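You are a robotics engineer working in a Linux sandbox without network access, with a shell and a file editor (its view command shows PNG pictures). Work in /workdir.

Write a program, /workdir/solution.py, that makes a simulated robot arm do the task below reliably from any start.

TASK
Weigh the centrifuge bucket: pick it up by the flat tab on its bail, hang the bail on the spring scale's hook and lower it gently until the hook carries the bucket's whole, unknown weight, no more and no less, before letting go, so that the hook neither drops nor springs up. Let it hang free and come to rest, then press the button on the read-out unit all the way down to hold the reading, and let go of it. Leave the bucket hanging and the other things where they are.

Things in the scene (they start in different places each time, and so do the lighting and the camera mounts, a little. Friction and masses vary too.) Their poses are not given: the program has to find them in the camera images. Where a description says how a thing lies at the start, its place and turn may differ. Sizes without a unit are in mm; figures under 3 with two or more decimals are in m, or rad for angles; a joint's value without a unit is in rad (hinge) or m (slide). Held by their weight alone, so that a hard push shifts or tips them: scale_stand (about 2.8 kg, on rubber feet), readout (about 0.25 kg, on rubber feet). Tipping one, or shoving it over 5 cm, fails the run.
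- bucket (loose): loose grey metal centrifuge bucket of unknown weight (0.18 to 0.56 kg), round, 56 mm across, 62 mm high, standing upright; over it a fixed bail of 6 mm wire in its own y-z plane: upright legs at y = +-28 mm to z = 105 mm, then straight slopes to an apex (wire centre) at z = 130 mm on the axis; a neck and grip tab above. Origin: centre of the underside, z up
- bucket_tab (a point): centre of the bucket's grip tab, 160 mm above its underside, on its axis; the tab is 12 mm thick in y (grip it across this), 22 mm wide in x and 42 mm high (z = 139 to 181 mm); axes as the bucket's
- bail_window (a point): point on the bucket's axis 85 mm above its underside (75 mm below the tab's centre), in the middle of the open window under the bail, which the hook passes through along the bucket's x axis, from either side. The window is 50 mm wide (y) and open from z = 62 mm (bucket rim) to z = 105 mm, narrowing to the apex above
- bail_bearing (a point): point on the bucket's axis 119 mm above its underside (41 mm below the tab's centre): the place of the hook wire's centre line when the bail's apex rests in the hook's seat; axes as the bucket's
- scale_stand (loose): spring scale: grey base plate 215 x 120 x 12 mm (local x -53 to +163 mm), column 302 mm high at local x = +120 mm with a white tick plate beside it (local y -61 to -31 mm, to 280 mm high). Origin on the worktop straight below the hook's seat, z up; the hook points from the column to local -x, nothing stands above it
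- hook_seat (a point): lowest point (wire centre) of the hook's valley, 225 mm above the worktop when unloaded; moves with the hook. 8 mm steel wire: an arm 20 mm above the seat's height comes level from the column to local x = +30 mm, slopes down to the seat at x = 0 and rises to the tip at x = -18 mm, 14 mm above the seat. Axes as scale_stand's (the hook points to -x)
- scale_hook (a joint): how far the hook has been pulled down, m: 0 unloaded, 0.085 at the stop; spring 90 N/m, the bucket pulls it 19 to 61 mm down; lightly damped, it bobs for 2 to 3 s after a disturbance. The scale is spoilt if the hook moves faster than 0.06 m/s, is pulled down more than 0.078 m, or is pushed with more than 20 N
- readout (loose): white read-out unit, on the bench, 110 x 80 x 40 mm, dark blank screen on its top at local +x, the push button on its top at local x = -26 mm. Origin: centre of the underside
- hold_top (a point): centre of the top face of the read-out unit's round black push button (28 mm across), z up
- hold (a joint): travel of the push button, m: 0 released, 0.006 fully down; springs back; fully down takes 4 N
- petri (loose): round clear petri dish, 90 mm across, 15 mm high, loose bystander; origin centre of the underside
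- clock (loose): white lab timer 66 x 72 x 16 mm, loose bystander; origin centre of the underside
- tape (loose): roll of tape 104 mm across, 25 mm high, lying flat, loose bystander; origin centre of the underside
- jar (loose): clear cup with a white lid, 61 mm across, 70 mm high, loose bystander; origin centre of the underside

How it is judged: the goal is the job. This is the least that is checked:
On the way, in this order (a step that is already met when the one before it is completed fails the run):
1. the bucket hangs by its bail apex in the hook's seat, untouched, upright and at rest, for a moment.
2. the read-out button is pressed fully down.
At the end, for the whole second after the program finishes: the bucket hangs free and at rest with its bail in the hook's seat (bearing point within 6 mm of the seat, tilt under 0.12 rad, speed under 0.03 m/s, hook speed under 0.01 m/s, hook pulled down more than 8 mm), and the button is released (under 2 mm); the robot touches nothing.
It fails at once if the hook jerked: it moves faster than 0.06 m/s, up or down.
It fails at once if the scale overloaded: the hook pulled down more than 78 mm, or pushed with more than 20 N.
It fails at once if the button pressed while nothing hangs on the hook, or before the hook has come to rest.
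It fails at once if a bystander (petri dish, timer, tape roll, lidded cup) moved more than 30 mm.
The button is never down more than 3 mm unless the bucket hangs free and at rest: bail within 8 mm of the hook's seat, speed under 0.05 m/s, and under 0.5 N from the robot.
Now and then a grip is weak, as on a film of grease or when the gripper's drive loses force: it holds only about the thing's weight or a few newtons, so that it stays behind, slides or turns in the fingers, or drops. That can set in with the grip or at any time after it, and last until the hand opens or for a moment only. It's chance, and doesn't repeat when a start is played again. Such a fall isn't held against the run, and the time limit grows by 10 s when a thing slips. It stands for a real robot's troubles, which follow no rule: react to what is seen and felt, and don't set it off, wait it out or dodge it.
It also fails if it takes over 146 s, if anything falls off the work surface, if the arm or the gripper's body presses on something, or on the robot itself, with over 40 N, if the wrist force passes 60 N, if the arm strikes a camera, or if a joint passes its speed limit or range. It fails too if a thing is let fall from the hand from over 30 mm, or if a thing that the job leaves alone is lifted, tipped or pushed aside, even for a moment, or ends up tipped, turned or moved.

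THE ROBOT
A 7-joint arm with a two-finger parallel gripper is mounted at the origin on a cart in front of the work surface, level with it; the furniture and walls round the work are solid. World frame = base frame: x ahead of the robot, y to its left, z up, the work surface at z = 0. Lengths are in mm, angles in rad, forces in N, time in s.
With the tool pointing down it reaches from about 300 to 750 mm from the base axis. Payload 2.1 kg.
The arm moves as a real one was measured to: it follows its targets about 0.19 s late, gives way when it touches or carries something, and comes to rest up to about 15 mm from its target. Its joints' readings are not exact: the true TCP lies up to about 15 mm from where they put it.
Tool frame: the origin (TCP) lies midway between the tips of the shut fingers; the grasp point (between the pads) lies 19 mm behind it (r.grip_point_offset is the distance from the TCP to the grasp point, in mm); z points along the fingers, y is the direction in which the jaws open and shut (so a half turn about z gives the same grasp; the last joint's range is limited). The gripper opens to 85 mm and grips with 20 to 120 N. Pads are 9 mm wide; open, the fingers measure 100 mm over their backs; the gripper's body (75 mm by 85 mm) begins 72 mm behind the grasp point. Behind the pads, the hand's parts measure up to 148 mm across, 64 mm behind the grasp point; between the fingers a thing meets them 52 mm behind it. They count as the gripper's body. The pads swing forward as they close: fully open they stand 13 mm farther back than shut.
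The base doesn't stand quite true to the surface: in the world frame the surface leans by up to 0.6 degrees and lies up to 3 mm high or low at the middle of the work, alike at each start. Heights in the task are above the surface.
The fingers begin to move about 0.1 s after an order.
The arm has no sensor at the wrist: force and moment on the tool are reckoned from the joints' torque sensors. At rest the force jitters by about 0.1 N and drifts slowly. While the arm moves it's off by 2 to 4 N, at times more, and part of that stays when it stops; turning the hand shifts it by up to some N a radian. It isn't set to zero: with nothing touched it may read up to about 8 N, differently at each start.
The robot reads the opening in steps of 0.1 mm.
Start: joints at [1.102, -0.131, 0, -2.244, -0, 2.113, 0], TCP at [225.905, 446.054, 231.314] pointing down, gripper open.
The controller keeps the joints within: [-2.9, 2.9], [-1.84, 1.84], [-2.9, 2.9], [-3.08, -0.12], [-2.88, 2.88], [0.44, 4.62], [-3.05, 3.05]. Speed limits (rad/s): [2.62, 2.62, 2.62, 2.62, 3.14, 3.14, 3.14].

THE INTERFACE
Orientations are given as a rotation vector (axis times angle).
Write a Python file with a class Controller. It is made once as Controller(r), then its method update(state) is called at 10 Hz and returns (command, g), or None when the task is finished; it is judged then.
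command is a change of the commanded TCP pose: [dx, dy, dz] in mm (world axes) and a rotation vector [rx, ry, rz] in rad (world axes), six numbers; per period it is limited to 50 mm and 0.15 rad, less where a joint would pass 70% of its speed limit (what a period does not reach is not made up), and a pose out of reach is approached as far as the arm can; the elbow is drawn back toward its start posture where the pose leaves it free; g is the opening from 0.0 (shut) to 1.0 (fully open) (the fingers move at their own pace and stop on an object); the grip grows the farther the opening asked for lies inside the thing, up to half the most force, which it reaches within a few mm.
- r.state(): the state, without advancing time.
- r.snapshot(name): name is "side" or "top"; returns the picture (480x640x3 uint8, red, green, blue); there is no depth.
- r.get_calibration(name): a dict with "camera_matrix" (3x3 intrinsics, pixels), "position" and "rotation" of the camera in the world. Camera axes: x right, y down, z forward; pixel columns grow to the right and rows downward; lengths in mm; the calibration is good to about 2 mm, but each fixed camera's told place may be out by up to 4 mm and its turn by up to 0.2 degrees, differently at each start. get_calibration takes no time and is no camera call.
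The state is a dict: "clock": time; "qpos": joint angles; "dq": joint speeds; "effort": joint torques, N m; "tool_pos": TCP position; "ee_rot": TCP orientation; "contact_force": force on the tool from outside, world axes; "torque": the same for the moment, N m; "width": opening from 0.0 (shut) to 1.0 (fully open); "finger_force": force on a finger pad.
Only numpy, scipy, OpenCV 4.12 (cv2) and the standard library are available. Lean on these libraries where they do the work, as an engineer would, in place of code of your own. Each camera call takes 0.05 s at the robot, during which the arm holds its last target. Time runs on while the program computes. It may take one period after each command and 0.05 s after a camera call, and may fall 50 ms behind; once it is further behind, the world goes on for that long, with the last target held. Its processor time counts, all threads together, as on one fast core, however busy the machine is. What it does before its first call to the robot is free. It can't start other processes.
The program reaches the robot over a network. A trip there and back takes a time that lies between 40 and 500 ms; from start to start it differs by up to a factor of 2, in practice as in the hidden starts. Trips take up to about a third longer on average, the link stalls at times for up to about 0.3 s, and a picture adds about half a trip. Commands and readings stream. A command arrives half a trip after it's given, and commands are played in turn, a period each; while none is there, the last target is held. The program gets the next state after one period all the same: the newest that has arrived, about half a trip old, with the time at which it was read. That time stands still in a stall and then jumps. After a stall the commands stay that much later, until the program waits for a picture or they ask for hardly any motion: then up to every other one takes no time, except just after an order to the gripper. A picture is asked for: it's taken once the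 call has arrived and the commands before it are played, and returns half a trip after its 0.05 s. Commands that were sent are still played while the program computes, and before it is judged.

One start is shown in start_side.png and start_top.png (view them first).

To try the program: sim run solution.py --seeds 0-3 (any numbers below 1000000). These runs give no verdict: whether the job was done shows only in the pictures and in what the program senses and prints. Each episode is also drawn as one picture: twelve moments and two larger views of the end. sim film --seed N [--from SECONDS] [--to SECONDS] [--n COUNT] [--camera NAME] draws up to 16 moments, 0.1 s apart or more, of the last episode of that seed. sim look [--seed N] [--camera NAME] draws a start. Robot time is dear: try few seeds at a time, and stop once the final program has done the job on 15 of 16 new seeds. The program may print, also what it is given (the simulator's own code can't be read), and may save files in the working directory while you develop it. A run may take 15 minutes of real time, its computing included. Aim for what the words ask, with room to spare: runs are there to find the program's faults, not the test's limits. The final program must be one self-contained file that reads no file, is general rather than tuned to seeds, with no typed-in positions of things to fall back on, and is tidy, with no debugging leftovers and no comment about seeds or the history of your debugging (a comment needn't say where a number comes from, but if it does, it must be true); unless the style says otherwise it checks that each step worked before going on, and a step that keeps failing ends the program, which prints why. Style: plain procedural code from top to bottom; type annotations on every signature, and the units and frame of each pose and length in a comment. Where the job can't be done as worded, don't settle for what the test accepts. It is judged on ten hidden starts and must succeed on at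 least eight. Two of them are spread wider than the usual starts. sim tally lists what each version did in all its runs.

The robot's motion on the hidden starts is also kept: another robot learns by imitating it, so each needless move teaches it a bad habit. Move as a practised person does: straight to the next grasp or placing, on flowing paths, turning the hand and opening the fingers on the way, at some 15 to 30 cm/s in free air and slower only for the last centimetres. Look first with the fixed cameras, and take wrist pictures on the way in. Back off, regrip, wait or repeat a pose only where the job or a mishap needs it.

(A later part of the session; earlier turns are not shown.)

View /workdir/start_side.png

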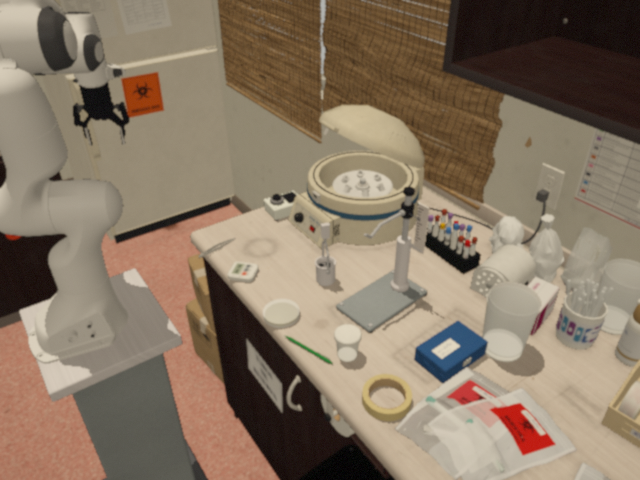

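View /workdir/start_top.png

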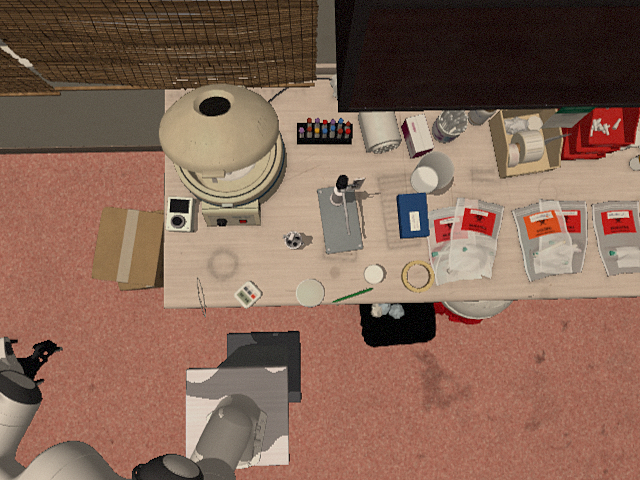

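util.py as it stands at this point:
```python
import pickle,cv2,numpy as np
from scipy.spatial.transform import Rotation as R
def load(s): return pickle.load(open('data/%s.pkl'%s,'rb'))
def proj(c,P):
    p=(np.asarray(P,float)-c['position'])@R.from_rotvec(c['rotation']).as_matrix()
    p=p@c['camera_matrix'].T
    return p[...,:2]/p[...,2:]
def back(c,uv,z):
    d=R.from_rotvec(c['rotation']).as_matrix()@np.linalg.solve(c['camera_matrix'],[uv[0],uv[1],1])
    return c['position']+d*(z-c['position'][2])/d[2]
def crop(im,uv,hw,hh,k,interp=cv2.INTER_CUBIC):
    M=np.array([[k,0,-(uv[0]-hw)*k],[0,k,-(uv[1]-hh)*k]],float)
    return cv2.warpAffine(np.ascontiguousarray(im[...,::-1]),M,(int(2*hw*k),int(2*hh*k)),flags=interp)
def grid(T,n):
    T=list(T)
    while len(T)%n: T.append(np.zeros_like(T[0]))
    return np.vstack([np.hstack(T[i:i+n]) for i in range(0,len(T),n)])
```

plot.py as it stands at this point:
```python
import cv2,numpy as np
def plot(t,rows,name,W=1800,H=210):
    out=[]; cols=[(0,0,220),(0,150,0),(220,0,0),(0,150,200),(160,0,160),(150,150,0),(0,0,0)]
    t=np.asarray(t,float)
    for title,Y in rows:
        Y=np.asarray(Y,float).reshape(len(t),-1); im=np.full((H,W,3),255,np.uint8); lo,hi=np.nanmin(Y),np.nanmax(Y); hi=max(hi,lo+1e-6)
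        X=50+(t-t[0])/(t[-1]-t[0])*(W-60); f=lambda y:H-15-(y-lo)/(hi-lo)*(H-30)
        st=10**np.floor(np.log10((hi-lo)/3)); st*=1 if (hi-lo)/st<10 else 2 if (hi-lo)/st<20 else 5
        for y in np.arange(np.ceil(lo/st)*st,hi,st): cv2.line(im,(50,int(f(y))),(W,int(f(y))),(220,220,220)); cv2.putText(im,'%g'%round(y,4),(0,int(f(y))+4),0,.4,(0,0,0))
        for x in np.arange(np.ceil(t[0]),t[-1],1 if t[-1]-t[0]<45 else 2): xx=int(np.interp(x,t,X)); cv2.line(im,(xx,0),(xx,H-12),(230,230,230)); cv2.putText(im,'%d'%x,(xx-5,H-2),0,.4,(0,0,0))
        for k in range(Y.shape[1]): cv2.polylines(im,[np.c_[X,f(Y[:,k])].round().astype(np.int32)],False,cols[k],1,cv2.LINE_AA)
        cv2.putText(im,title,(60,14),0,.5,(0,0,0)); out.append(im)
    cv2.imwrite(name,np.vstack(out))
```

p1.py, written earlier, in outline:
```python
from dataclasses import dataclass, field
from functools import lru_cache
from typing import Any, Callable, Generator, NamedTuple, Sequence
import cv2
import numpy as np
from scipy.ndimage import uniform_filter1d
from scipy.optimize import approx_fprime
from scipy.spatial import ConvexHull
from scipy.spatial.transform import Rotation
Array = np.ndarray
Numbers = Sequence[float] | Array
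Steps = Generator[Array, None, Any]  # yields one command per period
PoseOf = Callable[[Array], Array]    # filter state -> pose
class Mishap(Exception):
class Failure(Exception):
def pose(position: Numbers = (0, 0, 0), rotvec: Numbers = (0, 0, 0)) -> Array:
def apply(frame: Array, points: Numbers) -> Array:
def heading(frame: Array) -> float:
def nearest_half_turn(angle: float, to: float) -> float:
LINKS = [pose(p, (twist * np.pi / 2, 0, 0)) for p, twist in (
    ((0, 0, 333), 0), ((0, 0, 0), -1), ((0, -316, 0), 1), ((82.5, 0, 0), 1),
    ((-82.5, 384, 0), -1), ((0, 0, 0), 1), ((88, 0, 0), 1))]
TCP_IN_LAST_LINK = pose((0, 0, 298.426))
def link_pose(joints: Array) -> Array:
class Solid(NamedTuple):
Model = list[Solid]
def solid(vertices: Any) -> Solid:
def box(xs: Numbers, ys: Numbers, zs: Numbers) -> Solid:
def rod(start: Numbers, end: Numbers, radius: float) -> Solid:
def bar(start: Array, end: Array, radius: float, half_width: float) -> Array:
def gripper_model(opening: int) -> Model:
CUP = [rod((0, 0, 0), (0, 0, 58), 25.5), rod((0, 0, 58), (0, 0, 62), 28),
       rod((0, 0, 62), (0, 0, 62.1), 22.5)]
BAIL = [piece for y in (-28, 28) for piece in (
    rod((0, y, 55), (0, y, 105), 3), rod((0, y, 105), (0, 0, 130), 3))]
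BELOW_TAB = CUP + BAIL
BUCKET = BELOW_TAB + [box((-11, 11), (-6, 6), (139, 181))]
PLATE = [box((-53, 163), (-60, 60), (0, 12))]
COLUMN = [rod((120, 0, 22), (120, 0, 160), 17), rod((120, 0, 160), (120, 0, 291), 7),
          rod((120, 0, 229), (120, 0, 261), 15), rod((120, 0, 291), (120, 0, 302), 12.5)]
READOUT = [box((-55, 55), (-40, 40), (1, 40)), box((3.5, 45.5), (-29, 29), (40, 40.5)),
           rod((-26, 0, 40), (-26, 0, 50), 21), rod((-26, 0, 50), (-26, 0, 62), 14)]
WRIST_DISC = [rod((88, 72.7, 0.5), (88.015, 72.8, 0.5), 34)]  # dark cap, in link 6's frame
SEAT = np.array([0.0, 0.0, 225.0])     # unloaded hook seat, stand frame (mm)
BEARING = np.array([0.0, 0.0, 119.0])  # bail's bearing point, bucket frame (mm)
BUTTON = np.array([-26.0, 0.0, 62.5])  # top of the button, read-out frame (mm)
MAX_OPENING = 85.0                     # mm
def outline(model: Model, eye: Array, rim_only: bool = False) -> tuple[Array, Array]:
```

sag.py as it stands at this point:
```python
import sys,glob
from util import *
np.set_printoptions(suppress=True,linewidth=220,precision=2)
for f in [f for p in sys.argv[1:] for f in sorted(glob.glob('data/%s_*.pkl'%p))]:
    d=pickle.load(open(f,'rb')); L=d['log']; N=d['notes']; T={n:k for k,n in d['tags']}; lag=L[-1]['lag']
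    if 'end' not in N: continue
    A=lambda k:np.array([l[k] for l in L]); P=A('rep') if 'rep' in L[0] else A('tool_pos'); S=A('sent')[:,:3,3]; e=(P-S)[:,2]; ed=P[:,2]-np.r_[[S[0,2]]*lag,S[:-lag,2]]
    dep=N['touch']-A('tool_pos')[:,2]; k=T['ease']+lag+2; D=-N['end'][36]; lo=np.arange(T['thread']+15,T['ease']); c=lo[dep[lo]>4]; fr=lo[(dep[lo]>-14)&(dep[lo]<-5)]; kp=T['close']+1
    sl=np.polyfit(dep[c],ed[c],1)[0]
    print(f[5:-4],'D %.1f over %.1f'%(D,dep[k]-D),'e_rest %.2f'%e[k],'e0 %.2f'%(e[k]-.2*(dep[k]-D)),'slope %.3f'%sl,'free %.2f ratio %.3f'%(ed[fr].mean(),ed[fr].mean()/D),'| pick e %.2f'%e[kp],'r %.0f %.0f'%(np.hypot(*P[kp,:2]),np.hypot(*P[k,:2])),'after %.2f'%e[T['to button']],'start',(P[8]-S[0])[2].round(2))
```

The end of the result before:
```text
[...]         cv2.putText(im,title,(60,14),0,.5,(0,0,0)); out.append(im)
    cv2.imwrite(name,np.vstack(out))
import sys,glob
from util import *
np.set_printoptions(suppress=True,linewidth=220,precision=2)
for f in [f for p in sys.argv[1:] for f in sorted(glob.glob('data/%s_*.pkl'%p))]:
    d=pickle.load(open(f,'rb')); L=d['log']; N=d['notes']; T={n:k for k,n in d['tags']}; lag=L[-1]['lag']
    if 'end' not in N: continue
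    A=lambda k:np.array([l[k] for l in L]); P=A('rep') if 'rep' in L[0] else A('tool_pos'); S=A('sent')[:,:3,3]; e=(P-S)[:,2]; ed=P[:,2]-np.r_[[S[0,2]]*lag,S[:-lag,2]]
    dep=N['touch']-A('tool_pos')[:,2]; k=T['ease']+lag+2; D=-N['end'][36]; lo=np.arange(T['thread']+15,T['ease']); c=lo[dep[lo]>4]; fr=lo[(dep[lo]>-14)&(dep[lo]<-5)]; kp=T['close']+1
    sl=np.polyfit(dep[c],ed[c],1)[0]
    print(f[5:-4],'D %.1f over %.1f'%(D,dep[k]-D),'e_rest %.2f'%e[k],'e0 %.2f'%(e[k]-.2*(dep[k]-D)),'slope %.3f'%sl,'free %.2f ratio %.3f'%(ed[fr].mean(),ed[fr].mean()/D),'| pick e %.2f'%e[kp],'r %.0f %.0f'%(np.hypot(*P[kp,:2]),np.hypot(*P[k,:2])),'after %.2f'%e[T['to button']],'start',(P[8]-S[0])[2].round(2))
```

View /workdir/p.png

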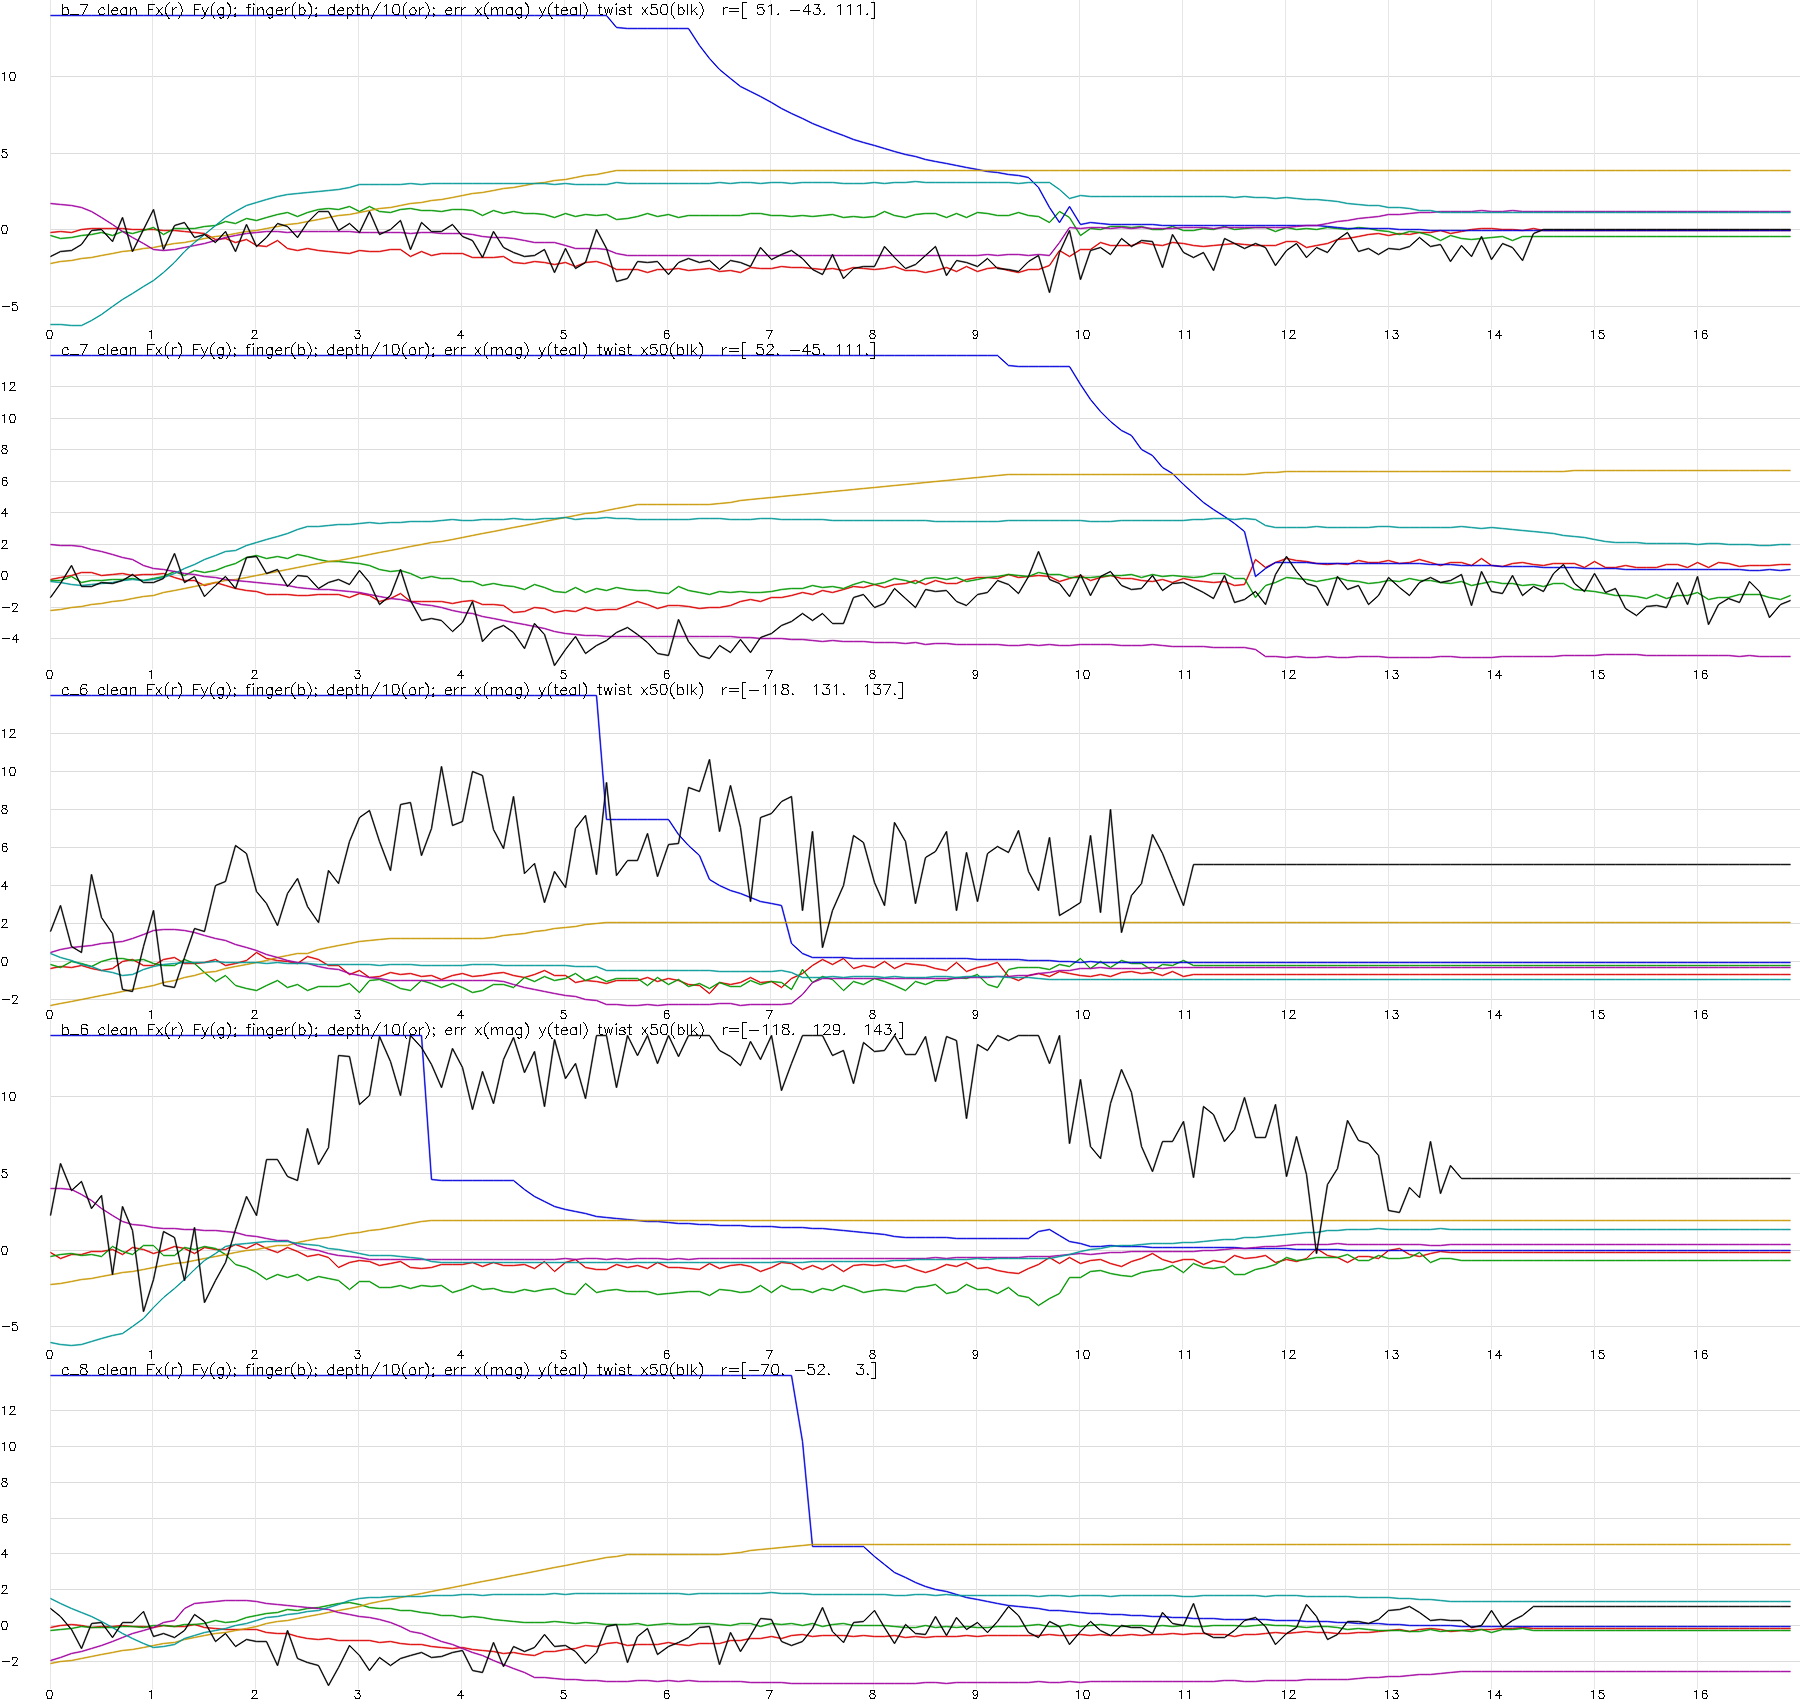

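```bash
cd /workdir; cat > ef.py <<'E'
import sys
from util import *; from plot import plot
import p1
np.set_printoptions(suppress=True,linewidth=220,precision=3)
def jac(q):
    T=np.eye(4); Z=[];O=[]
    for l,a in zip(p1.LINKS,q):
        T=T@l@p1.pose(rotvec=(0,0,a)); Z.append(T[:3,2]);O.append(T[:3,3]/1000)
    fl=(T@p1.pose((0,0,107)))[:3,3]/1000
    Z=np.array(Z);O=np.array(O)
    return np.c_[np.cross(Z,fl-O),Z]
if __name__=='__main__':
  d=load(sys.argv[1]); L=d['log']; T={n:k for k,n in d['tags']}; A=lambda k:np.array([l[k] for l in L])
  E=A('effort'); Wr=np.c_[A('contact_force'),A('torque')]; JT=np.array([jac(q)@w for q,w in zip(A('qpos'),Wr)])
  s=slice(T['ease']+10,T['open'])
  print('effort jitter',np.diff(E[s],axis=0).std(0)/1.41,'JT',np.diff(JT[s],axis=0).std(0)/1.41,'sum',np.diff((E+JT)[s],axis=0).std(0)/1.41,'diff',np.diff((E-JT)[s],axis=0).std(0)/1.41)
  s=slice(40,T['to button']+10); t=np.arange(len(L))[s]/10; print(d['tags'])
  plot(t,[('j%d effort, -JT, sum'%(j+1),np.c_[E[s,j]-E[T['open'],j],-JT[s,j]+JT[T['open'],j],(E+JT)[s,j]-(E+JT)[T['open'],j]]) for j in (0,1,3,5)]+[('dq 2 4 6',A('dq')[s][:,[1,3,5]].clip(-.1,.1))],'p.png',H=330)
E
OMP_NUM_THREADS=1 python3 ef.py c_9; python3 sag.py a b c; python3 - <<'E'
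from util import *
for f in 'b_6 b_7 b_8 b_9 c_6 c_7 c_8 c_9'.split():
    d=load(f);L=d['log'];T={n:k for k,n in d['tags']}; print(f,np.round([l['finger_force'] for l in L[T['ease']+7:T['ease']+60:2]],1).tolist())
E
```

View /workdir/p.png

```text
effort jitter [0.035 0.044 0.039 0.035 0.028 0.03  0.023] JT [0.043 0.052 0.04  0.041 0.009 0.015 0.01 ] sum [0.044 0.052 0.04  0.041 0.03  0.03  0.025] diff [0.064 0.082 0.068 0.065 0.029 0.037 0.025]
[(0, 'approach'), (48, 'close'), (57, 'carry'), (88, 'thread'), (123, 'load'), (155, 'feel'), (178, 'ease'), (246, 'open'), (250, 'to button'), (289, 'press')]
a_0 D 39.7 over -8.3 e_rest -0.43 e0 1.23 slope 0.171 free -5.85 ratio -0.147 | pick e 0.98 r 517 694 after -2.42 start -1.49
a_1 D 43.0 over -0.9 e_rest 0.70 e0 0.88 slope 0.141 free -6.65 ratio -0.155 | pick e 0.92 r 574 651 after -1.62 start -2.86
a_2 D 41.3 over -8.8 e_rest 0.12 e0 1.89 slope 0.243 free -6.23 ratio -0.151 | pick e 0.72 r 576 660 after -2.30 start -3.0
a_3 D 41.5 over -12.0 e_rest -1.22 e0 1.18 slope 0.155 free -6.42 ratio -0.155 | pick e 0.65 r 590 655 after -3.43 start -2.35
b_6 D 22.7 over -2.9 e_rest -0.83 e0 -0.24 slope 0.168 free -3.69 ratio -0.162 | pick e 0.92 r 533 681 after -2.72 start -2.68
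b_7 D 36.9 over 2.3 e_rest 0.78 e0 0.32 slope 0.176 free -7.39 ratio -0.201 | pick e 1.34 r 478 720 after -1.68 start -3.59
b_8 D 47.7 over 1.1 e_rest 0.29 e0 0.07 slope 0.194 free -10.28 ratio -0.215 | pick e 1.12 r 539 643 after -1.88 start -2.88
b_9 D 53.5 over -10.1 e_rest -0.73 e0 1.30 slope 0.176 free -9.36 ratio -0.175 | pick e 1.02 r 532 626 after -2.74 start -1.95
c_6 D 25.0 over -4.2 e_rest 0.13 e0 0.96 slope 0.144 free -3.80 ratio -0.152 | pick e 0.88 r 531 679 after -2.24 start -2.01
c_7 D 36.7 over 28.1 e_rest 0.97 e0 -4.65 slope 0.026 free -4.23 ratio -0.115 | pick e 1.48 r 479 720 after -4.64 start -3.4
c_8 D 48.1 over -2.3 e_rest 0.61 e0 1.07 slope 0.144 free -8.42 ratio -0.175 | pick e 1.29 r 538 638 after -1.77 start -2.36
c_9 D 51.7 over -5.6 e_rest 0.22 e0 1.35 slope 0.148 free -8.24 ratio -0.159 | pick e 1.12 r 535 629 after -2.36 start -1.25
b_6 [4.6, 4.6, 4.6, 4.6, 4.6, 3.5, 2.9, 2.5, 2.2, 2.1, 2.0, 1.9, 1.8, 1.7, 1.7, 1.6, 1.6, 1.5, 1.5, 1.4, 1.3, 1.2, 1.0, 0.9, 0.9, 0.8, 0.8]
b_7 [13.1, 13.1, 13.1, 12.1, 10.5, 9.4, 8.7, 8.0, 7.3, 6.7, 6.2, 5.7, 5.3, 5.0, 4.6, 4.4, 4.1, 3.9, 3.6, 3.5, 1.5, 1.5, 0.5, 0.4, 0.4, 0.4, 0.4]
b_8 [4.4, 4.4, 4.4, 3.8, 3.0, 2.4, 2.1, 1.8, 1.5, 1.3, 1.1, 1.0, 0.9, 0.8, 0.7, 0.6, 0.6, 0.5, 0.5, 0.4, 0.4, 0.3, 0.3, 0.3, 0.2, 0.2, 0.2]
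b_9 [4.7, 4.6, 4.6, 4.6, 4.2, 3.5, 3.0, 1.8, 1.5, 1.1, 1.0, 1.0, 1.0, 0.9, 0.9, 0.8, 0.8, 0.7, 0.6, 0.6, 0.5, 0.5, 0.4, 0.1, 0.0, 0.0, 0.0]
c_6 [7.5, 7.5, 7.5, 7.5, 6.1, 4.3, 3.7, 3.4, 3.1, 1.0, 0.2, 0.2, 0.2, 0.2, 0.2, 0.2, 0.2, 0.2, 0.2, 0.1, 0.1, 0.1, 0.1, 0.0, 0.0, 0.0, 0.0]
c_7 [13.3, 13.3, 13.3, 11.2, 9.8, 8.9, 7.7, 6.5, 5.2, 4.2, 3.3, 0.0, 0.9, 0.8, 0.8, 0.8, 0.8, 0.8, 0.8, 0.8, 0.8, 0.7, 0.7, 0.6, 0.6, 0.6, 0.5]
c_8 [4.4, 4.4, 4.4, 3.4, 2.7, 2.2, 1.9, 1.6, 1.4, 1.2, 1.0, 0.9, 0.8, 0.7, 0.7, 0.6, 0.5, 0.5, 0.4, 0.4, 0.4, 0.4, 0.3, 0.3, 0.3, 0.2, 0.2]
c_9 [4.1, 4.1, 4.1, 4.1, 3.2, 2.6, 2.2, 1.9, 1.7, 1.5, 1.3, 1.1, 1.0, 0.9, 0.9, 0.8, 0.8, 0.7, 0.7, 0.7, 0.6, 0.6, 0.5, 0.5, 0.3, 0.3, 0.3]
```

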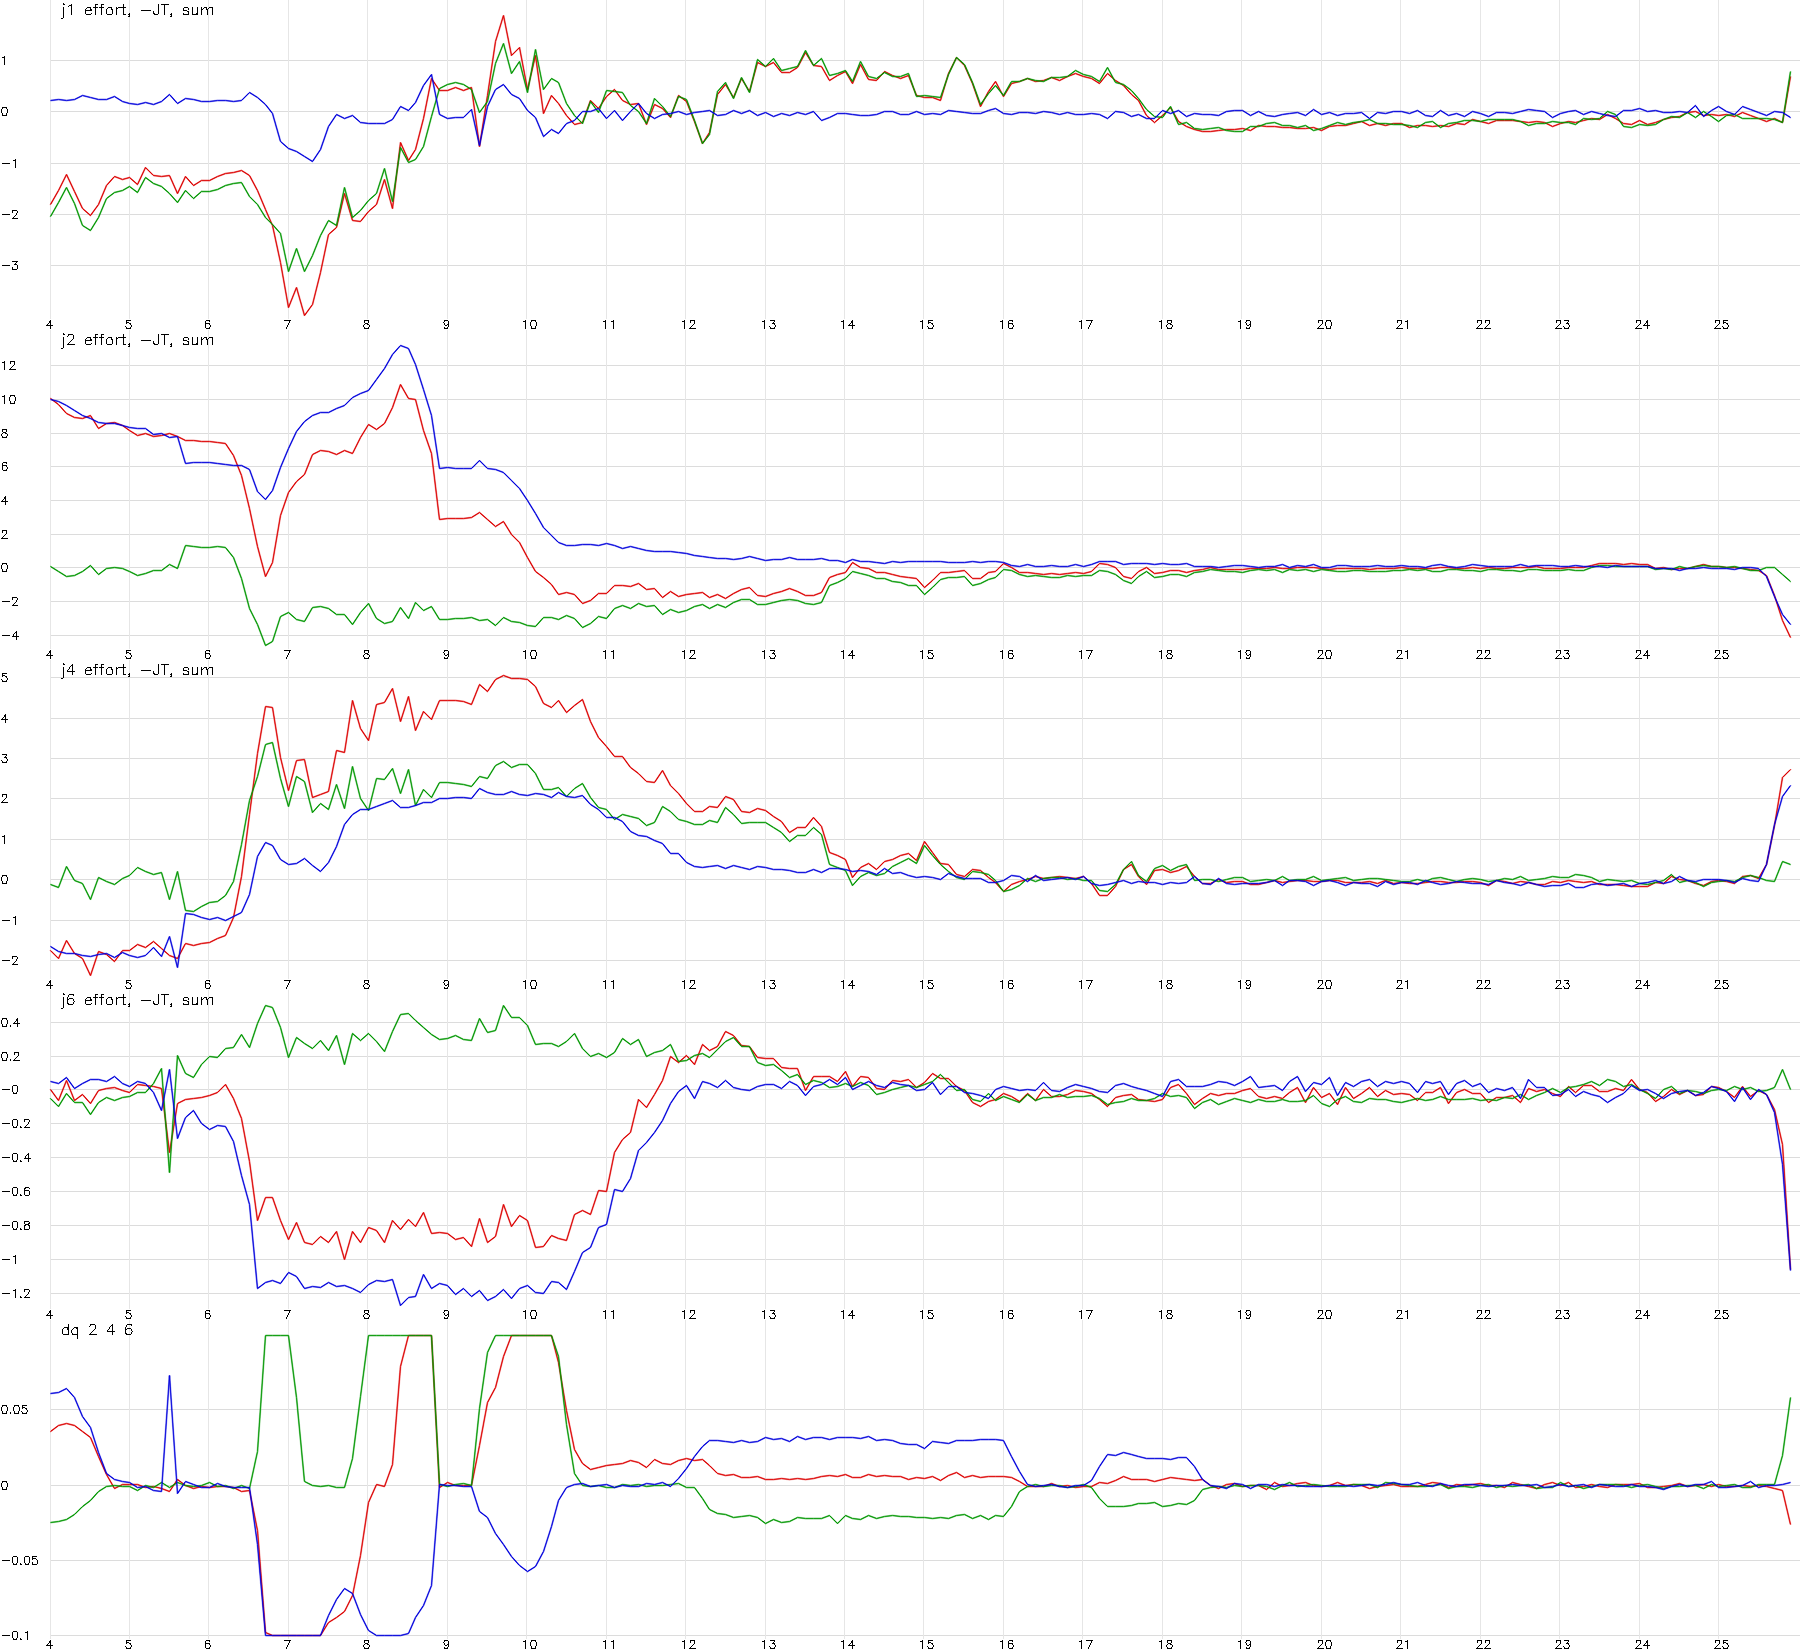

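```bash
cd /workdir; cat > js.py <<'E'
import sys,glob
from util import *
import p1
np.set_printoptions(suppress=True,linewidth=220,precision=2)
def jac(q,tip=298.426):
    T=np.eye(4); Z=[];O=[]
    for l,a in zip(p1.LINKS,q):
        T=T@l@p1.pose(rotvec=(0,0,a)); Z.append(T[:3,2]);O.append(T[:3,3]/1000)
    fl=(T@p1.pose((0,0,tip)))[:3,3]/1000
    Z=np.array(Z);O=np.array(O)
    return np.c_[np.cross(Z,fl-O),Z].T
def jerr(q,S):
    q0=np.array(q); q=q0.copy()
    for _ in range(3):
        P=p1.link_pose(q)@p1.TCP_IN_LAST_LINK
        dx=np.r_[(S[:3,3]-P[:3,3])/1000,R.from_matrix(S[:3,:3]@P[:3,:3].T).as_rotvec()]
        q+=np.linalg.pinv(jac(q))@dx
    return (q-q0)*1000
if __name__=='__main__':
 rows={}
 for f in [f for p in sys.argv[1:] for f in sorted(glob.glob('data/%s_*.pkl'%p))]:
    d=pickle.load(open(f,'rb')); L=d['log']; N=d['notes']; T={n:k for k,n in d['tags']}; lag=L[-1]['lag']
    if 'end' not in N: continue
    W=-N['end'][36]*.09; Q=np.array([l['qpos'] for l in L])
    for name,k in (('pick',T['close']+1),('look',T['thread']+2),('ease',T['ease']+lag+2),('btn',T['press']+2)):
        l=L[k]; S=L[k-4]['sent']; e=jerr(l['qpos'],S); load_={'pick':0,'btn':0,'look':W,'ease':W-.09*(N['touch']-l['tool_pos'][2])}[name]
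        tau=jac(l['qpos'],330).T@np.r_[0,0,-load_,0,0,0]
        last=[]
        for j in (1,3,5):
            dd=Q[k,j]-Q[:k,j]; i=np.nonzero(abs(dd)>.001)[0][-1]; last.append(int(np.sign(dd[i])))
        rows.setdefault(name,[]).append('%s e246 %s tau %s dir %s q %s e1357 %s'%(f[5:-4],e[[1,3,5]],tau[[1,3,5]],last,l['qpos'][:5],e[[0,2,4,6]]))
 for n,r in rows.items(): print(n); print('\n'.join(r))
E
OMP_NUM_THREADS=1 python3 js.py a b c
```

```text
pick
a_0 e246 [-0.18 -6.69 20.78] tau [0. 0. 0.] dir [1, -1, 1] q [ 0.37  0.04 -0.1  -2.28 -0.02] e1357 [ -1.69  -0.05  22.15 -10.32]
a_1 e246 [-0.32 -6.16 18.54] tau [0. 0. 0.] dir [1, -1, 1] q [ 0.4   0.2  -0.11 -2.07  0.02] e1357 [ -4.26   2.1   11.23 -19.57]
a_2 e246 [-1.39 -7.11 18.56] tau [0. 0. 0.] dir [1, -1, 1] q [ 0.43  0.2  -0.1  -2.06  0.01] e1357 [ -3.2    1.76   9.63 -14.27]
a_3 e246 [-1.61 -8.   22.27] tau [0. 0. 0.] dir [1, -1, 1] q [ 0.37  0.24 -0.09 -2.    0.02] e1357 [-0.64  0.05  6.84  6.14]
b_6 e246 [ 2.25 -3.24 19.71] tau [0. 0. 0.] dir [1, -1, 1] q [-0.1   0.07 -0.11 -2.24 -0.04] e1357 [-2.03  0.24 20.77 -1.16]
b_7 e246 [ 1.62 -5.66 21.17] tau [0. 0. 0.] dir [1, -1, 1] q [ 0.1  -0.08 -0.16 -2.42 -0.07] e1357 [  0.38  -3.66  17.11 -23.71]
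b_8 e246 [ 1.26 -4.76 19.05] tau [0. 0. 0.] dir [1, -1, 1] q [ 0.13  0.09 -0.13 -2.21 -0.04] e1357 [ -3.66   0.84  19.2  -23.21]
b_9 e246 [ 1.   -5.61 22.34] tau [0. 0. 0.] dir [1, -1, 1] q [ 0.15  0.07 -0.16 -2.24 -0.03] e1357 [ -3.08   0.44  18.17 -23.38]
c_6 e246 [ 1.31 -4.43 20.28] tau [0. 0. 0.] dir [1, -1, 1] q [-0.01  0.07 -0.19 -2.24 -0.04] e1357 [-1.72  0.31 20.28  1.08]
c_7 e246 [ 1.8  -5.9  21.51] tau [0. 0. 0.] dir [1, -1, 1] q [ 0.22 -0.08 -0.27 -2.42 -0.08] e1357 [  0.38  -3.71  17.2  -23.86]
c_8 e246 [ 1.63 -4.83 19.59] tau [0. 0. 0.] dir [1, -1, 1] q [ 0.23  0.09 -0.24 -2.22 -0.03] e1357 [ -3.91   1.2   21.19 -26.18]
c_9 e246 [ 0.27 -6.8  22.88] tau [0. 0. 0.] dir [1, -1, 1] q [ 0.27  0.09 -0.27 -2.22 -0.02] e1357 [ -3.45   0.93  17.28 -23.7 ]
look
a_0 e246 [ 13.19  45.94 -32.56] tau [ 2.31 -1.71 -0.31] dir [1, 1, -1] q [-0.35  0.36 -0.28 -1.48  0.09] e1357 [-10.77   2.85  14.57 -19.03]
a_1 e246 [ 11.25  43.49 -34.18] tau [ 2.25 -1.85 -0.34] dir [1, 1, -1] q [-0.26  0.13 -0.26 -1.78  0.02] e1357 [ -6.32  -0.58  20.56 -19.32]
a_2 e246 [ 11.84  43.19 -33.98] tau [ 2.18 -1.78 -0.33] dir [1, 1, -1] q [-0.25  0.15 -0.27 -1.75  0.02] e1357 [ -6.69  -0.26  20.35 -17.47]
a_3 e246 [ 11.74  43.25 -33.14] tau [ 2.22 -1.79 -0.33] dir [1, 1, -1] q [-0.32  0.19 -0.28 -1.7   0.04] e1357 [ -8.12   0.46  19.88 -22.15]
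b_6 e246 [ 13.7   40.83 -29.97] tau [ 1.32 -1.   -0.2 ] dir [1, 1, -1] q [-0.52  0.27 -0.16 -1.59  0.01] e1357 [ -6.68   1.12  10.59 -18.41]
b_7 e246 [ 13.45  46.93 -32.46] tau [ 2.22 -1.61 -0.31] dir [1, 1, -1] q [-0.33  0.37 -0.17 -1.45  0.03] e1357 [-2.78 -1.31  6.69 11.95]
b_8 e246 [  8.42  41.98 -32.04] tau [ 2.5  -2.08 -0.41] dir [1, 1, -1] q [-0.52  0.12 -0.26 -1.81 -0.01] e1357 [ -4.85  -0.96  12.69 -18.7 ]
b_9 e246 [  6.24  40.85 -31.85] tau [ 2.77 -2.32 -0.45] dir [1, 1, -1] q [-0.46  0.08 -0.21 -1.86 -0.02] e1357 [-2.86 -1.15 13.27 -6.42]
c_6 e246 [ 14.15  41.08 -29.86] tau [ 1.44 -1.1  -0.22] dir [1, 1, -1] q [-0.5   0.27 -0.18 -1.6   0.01] e1357 [ -7.65   1.54  13.8  -20.16]
c_7 e246 [ 13.85  47.17 -32.6 ] tau [ 2.2  -1.6  -0.31] dir [1, 1, -1] q [-0.3   0.37 -0.2  -1.46  0.04] e1357 [-3.43 -1.11  7.75 11.73]
c_8 e246 [  8.41  41.95 -31.61] tau [ 2.52 -2.1  -0.41] dir [1, 1, -1] q [-0.5   0.13 -0.28 -1.8   0.  ] e1357 [ -5.24  -0.79  13.44 -19.04]
c_9 e246 [  6.89  41.14 -32.08] tau [ 2.66 -2.24 -0.44] dir [1, 1, -1] q [-0.43  0.09 -0.24 -1.86 -0.02] e1357 [-3.27 -1.15 14.78 -7.79]
ease
a_0 e246 [ 1.96 -0.18 21.88] tau [ 0.52 -0.35 -0.06] dir [1, -1, 1] q [-0.52  0.49 -0.03 -1.42  0.03] e1357 [ 5.56 -4.06 -7.76 15.9 ]
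a_1 e246 [ 2.49 -1.53 19.35] tau [ 0.05 -0.04 -0.01] dir [1, -1, 1] q [-0.48  0.35 -0.03 -1.67  0.01] e1357 [ 3.77  1.99 -2.3   1.61]
a_2 e246 [ 1.47 -1.5  18.38] tau [ 0.53 -0.37 -0.07] dir [1, -1, 1] q [-0.47  0.37 -0.03 -1.61  0.01] e1357 [ 4.14  2.16 -1.25  3.41]
a_3 e246 [-0.69 -1.43 16.7 ] tau [ 0.71 -0.51 -0.09] dir [1, -1, 1] q [-0.54  0.35 -0.04 -1.62  0.02] e1357 [ 5.84 -2.22 -8.48 17.72]
b_6 e246 [ 2.47  0.55 23.26] tau [ 0.18 -0.13 -0.02] dir [1, -1, 1] q [-0.58  0.42 -0.04 -1.5  -0.  ] e1357 [  3.55  -5.12 -12.92   9.8 ]
b_7 e246 [ 3.18 -0.76 20.1 ] tau [-0.15  0.1   0.02] dir [1, -1, 1] q [-0.41  0.58 -0.04 -1.3  -0.01] e1357 [ 5.26 -2.42 -3.46 14.94]
b_8 e246 [ 5.1   1.46 24.4 ] tau [-0.06  0.05  0.01] dir [1, -1, 1] q [-0.68  0.31 -0.04 -1.73 -0.01] e1357 [  5.28  -2.97 -11.08  18.01]
b_9 e246 [ 1.12 -0.98 20.96] tau [ 0.57 -0.43 -0.08] dir [1, -1, 1] q [-0.58  0.26 -0.04 -1.8  -0.02] e1357 [ 3.47  0.38 -0.71 14.31]
c_6 e246 [-0.25 -4.68 20.06] tau [ 0.25 -0.18 -0.03] dir [1, -1, 1] q [-0.58  0.41 -0.04 -1.53 -0.01] e1357 [  5.6   -3.97 -10.35  16.62]
c_7 e246 [-17.67 -32.56  19.56] tau [-1.82  1.21  0.23] dir [-1, -1, 1] q [-0.41  0.58 -0.04 -1.38 -0.  ] e1357 [ 5.34 -5.43 -8.39 13.8 ]
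c_8 e246 [ 1.69 -2.78 18.15] tau [ 0.13 -0.1  -0.02] dir [1, -1, 1] q [-0.69  0.29 -0.03 -1.76 -0.01] e1357 [  4.59  -4.13 -14.5   17.19]
c_9 e246 [-0.11 -4.03 16.67] tau [ 0.32 -0.24 -0.05] dir [1, -1, 1] q [-0.59  0.26 -0.03 -1.8  -0.01] e1357 [  2.86  -2.62 -10.09  12.25]
btn
a_0 e246 [-0.11 -2.72 15.91] tau [0. 0. 0.] dir [1, -1, 1] q [-0.33  0.17  0.09 -2.26  0.  ] e1357 [  6.49  -5.32 -25.23  27.89]
a_1 e246 [ 0.74 -1.67 15.64] tau [0. 0. 0.] dir [1, -1, 1] q [-0.24  0.04  0.14 -2.45  0.01] e1357 [  1.73  -0.75 -19.9   25.26]
a_2 e246 [ 0.7  -1.8  15.71] tau [0. 0. 0.] dir [1, -1, 1] q [-0.29  0.06  0.11 -2.42  0.01] e1357 [  2.31  -1.49 -21.05  25.79]
a_3 e246 [ 0.07 -2.12 15.41] tau [0. 0. 0.] dir [1, -1, 1] q [-0.39  0.14  0.09 -2.32  0.01] e1357 [  5.11  -4.31 -24.96  27.88]
b_6 e246 [ 0.16  0.49 12.56] tau [0. 0. 0.] dir [1, -1, 1] q [ 0.06  0.2   0.19 -2.27 -0.09] e1357 [ 3.82 -2.66 -9.08 16.14]
b_7 e246 [ 1.7  -0.63 15.08] tau [0. 0. 0.] dir [1, -1, 1] q [-0.3   0.21  0.03 -2.24 -0.03] e1357 [  5.65  -4.48 -16.97  19.41]
b_8 e246 [ 9.53 14.22  7.36] tau [0. 0. 0.] dir [1, 1, 1] q [ 0.07  0.24  0.23 -2.22 -0.12] e1357 [ 4.3  -2.79 -7.41 14.51]
b_9 e246 [-0.3  -0.49 13.37] tau [0. 0. 0.] dir [1, -1, 1] q [ 0.07  0.15  0.24 -2.34 -0.09] e1357 [  4.08  -2.59 -12.74  20.07]
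c_6 e246 [-0.53 -0.39 12.87] tau [0. 0. 0.] dir [1, -1, 1] q [ 0.06  0.2   0.2  -2.27 -0.09] e1357 [  4.76  -3.5  -12.71  19.05]
c_7 e246 [ 1.87 -1.02 15.54] tau [0. 0. 0.] dir [1, -1, 1] q [-0.31  0.18  0.03 -2.28 -0.03] e1357 [  5.4   -4.11 -17.99  20.85]
c_8 e246 [ 9.53 14.02  7.07] tau [0. 0. 0.] dir [1, 1, 1] q [ 0.05  0.21  0.25 -2.26 -0.11] e1357 [  5.24  -3.68 -11.9   18.48]
c_9 e246 [-0.21 -0.91 13.63] tau [0. 0. 0.] dir [1, -1, 1] q [ 0.06  0.14  0.26 -2.37 -0.08] e1357 [  4.37  -2.96 -16.3   23.08]
```

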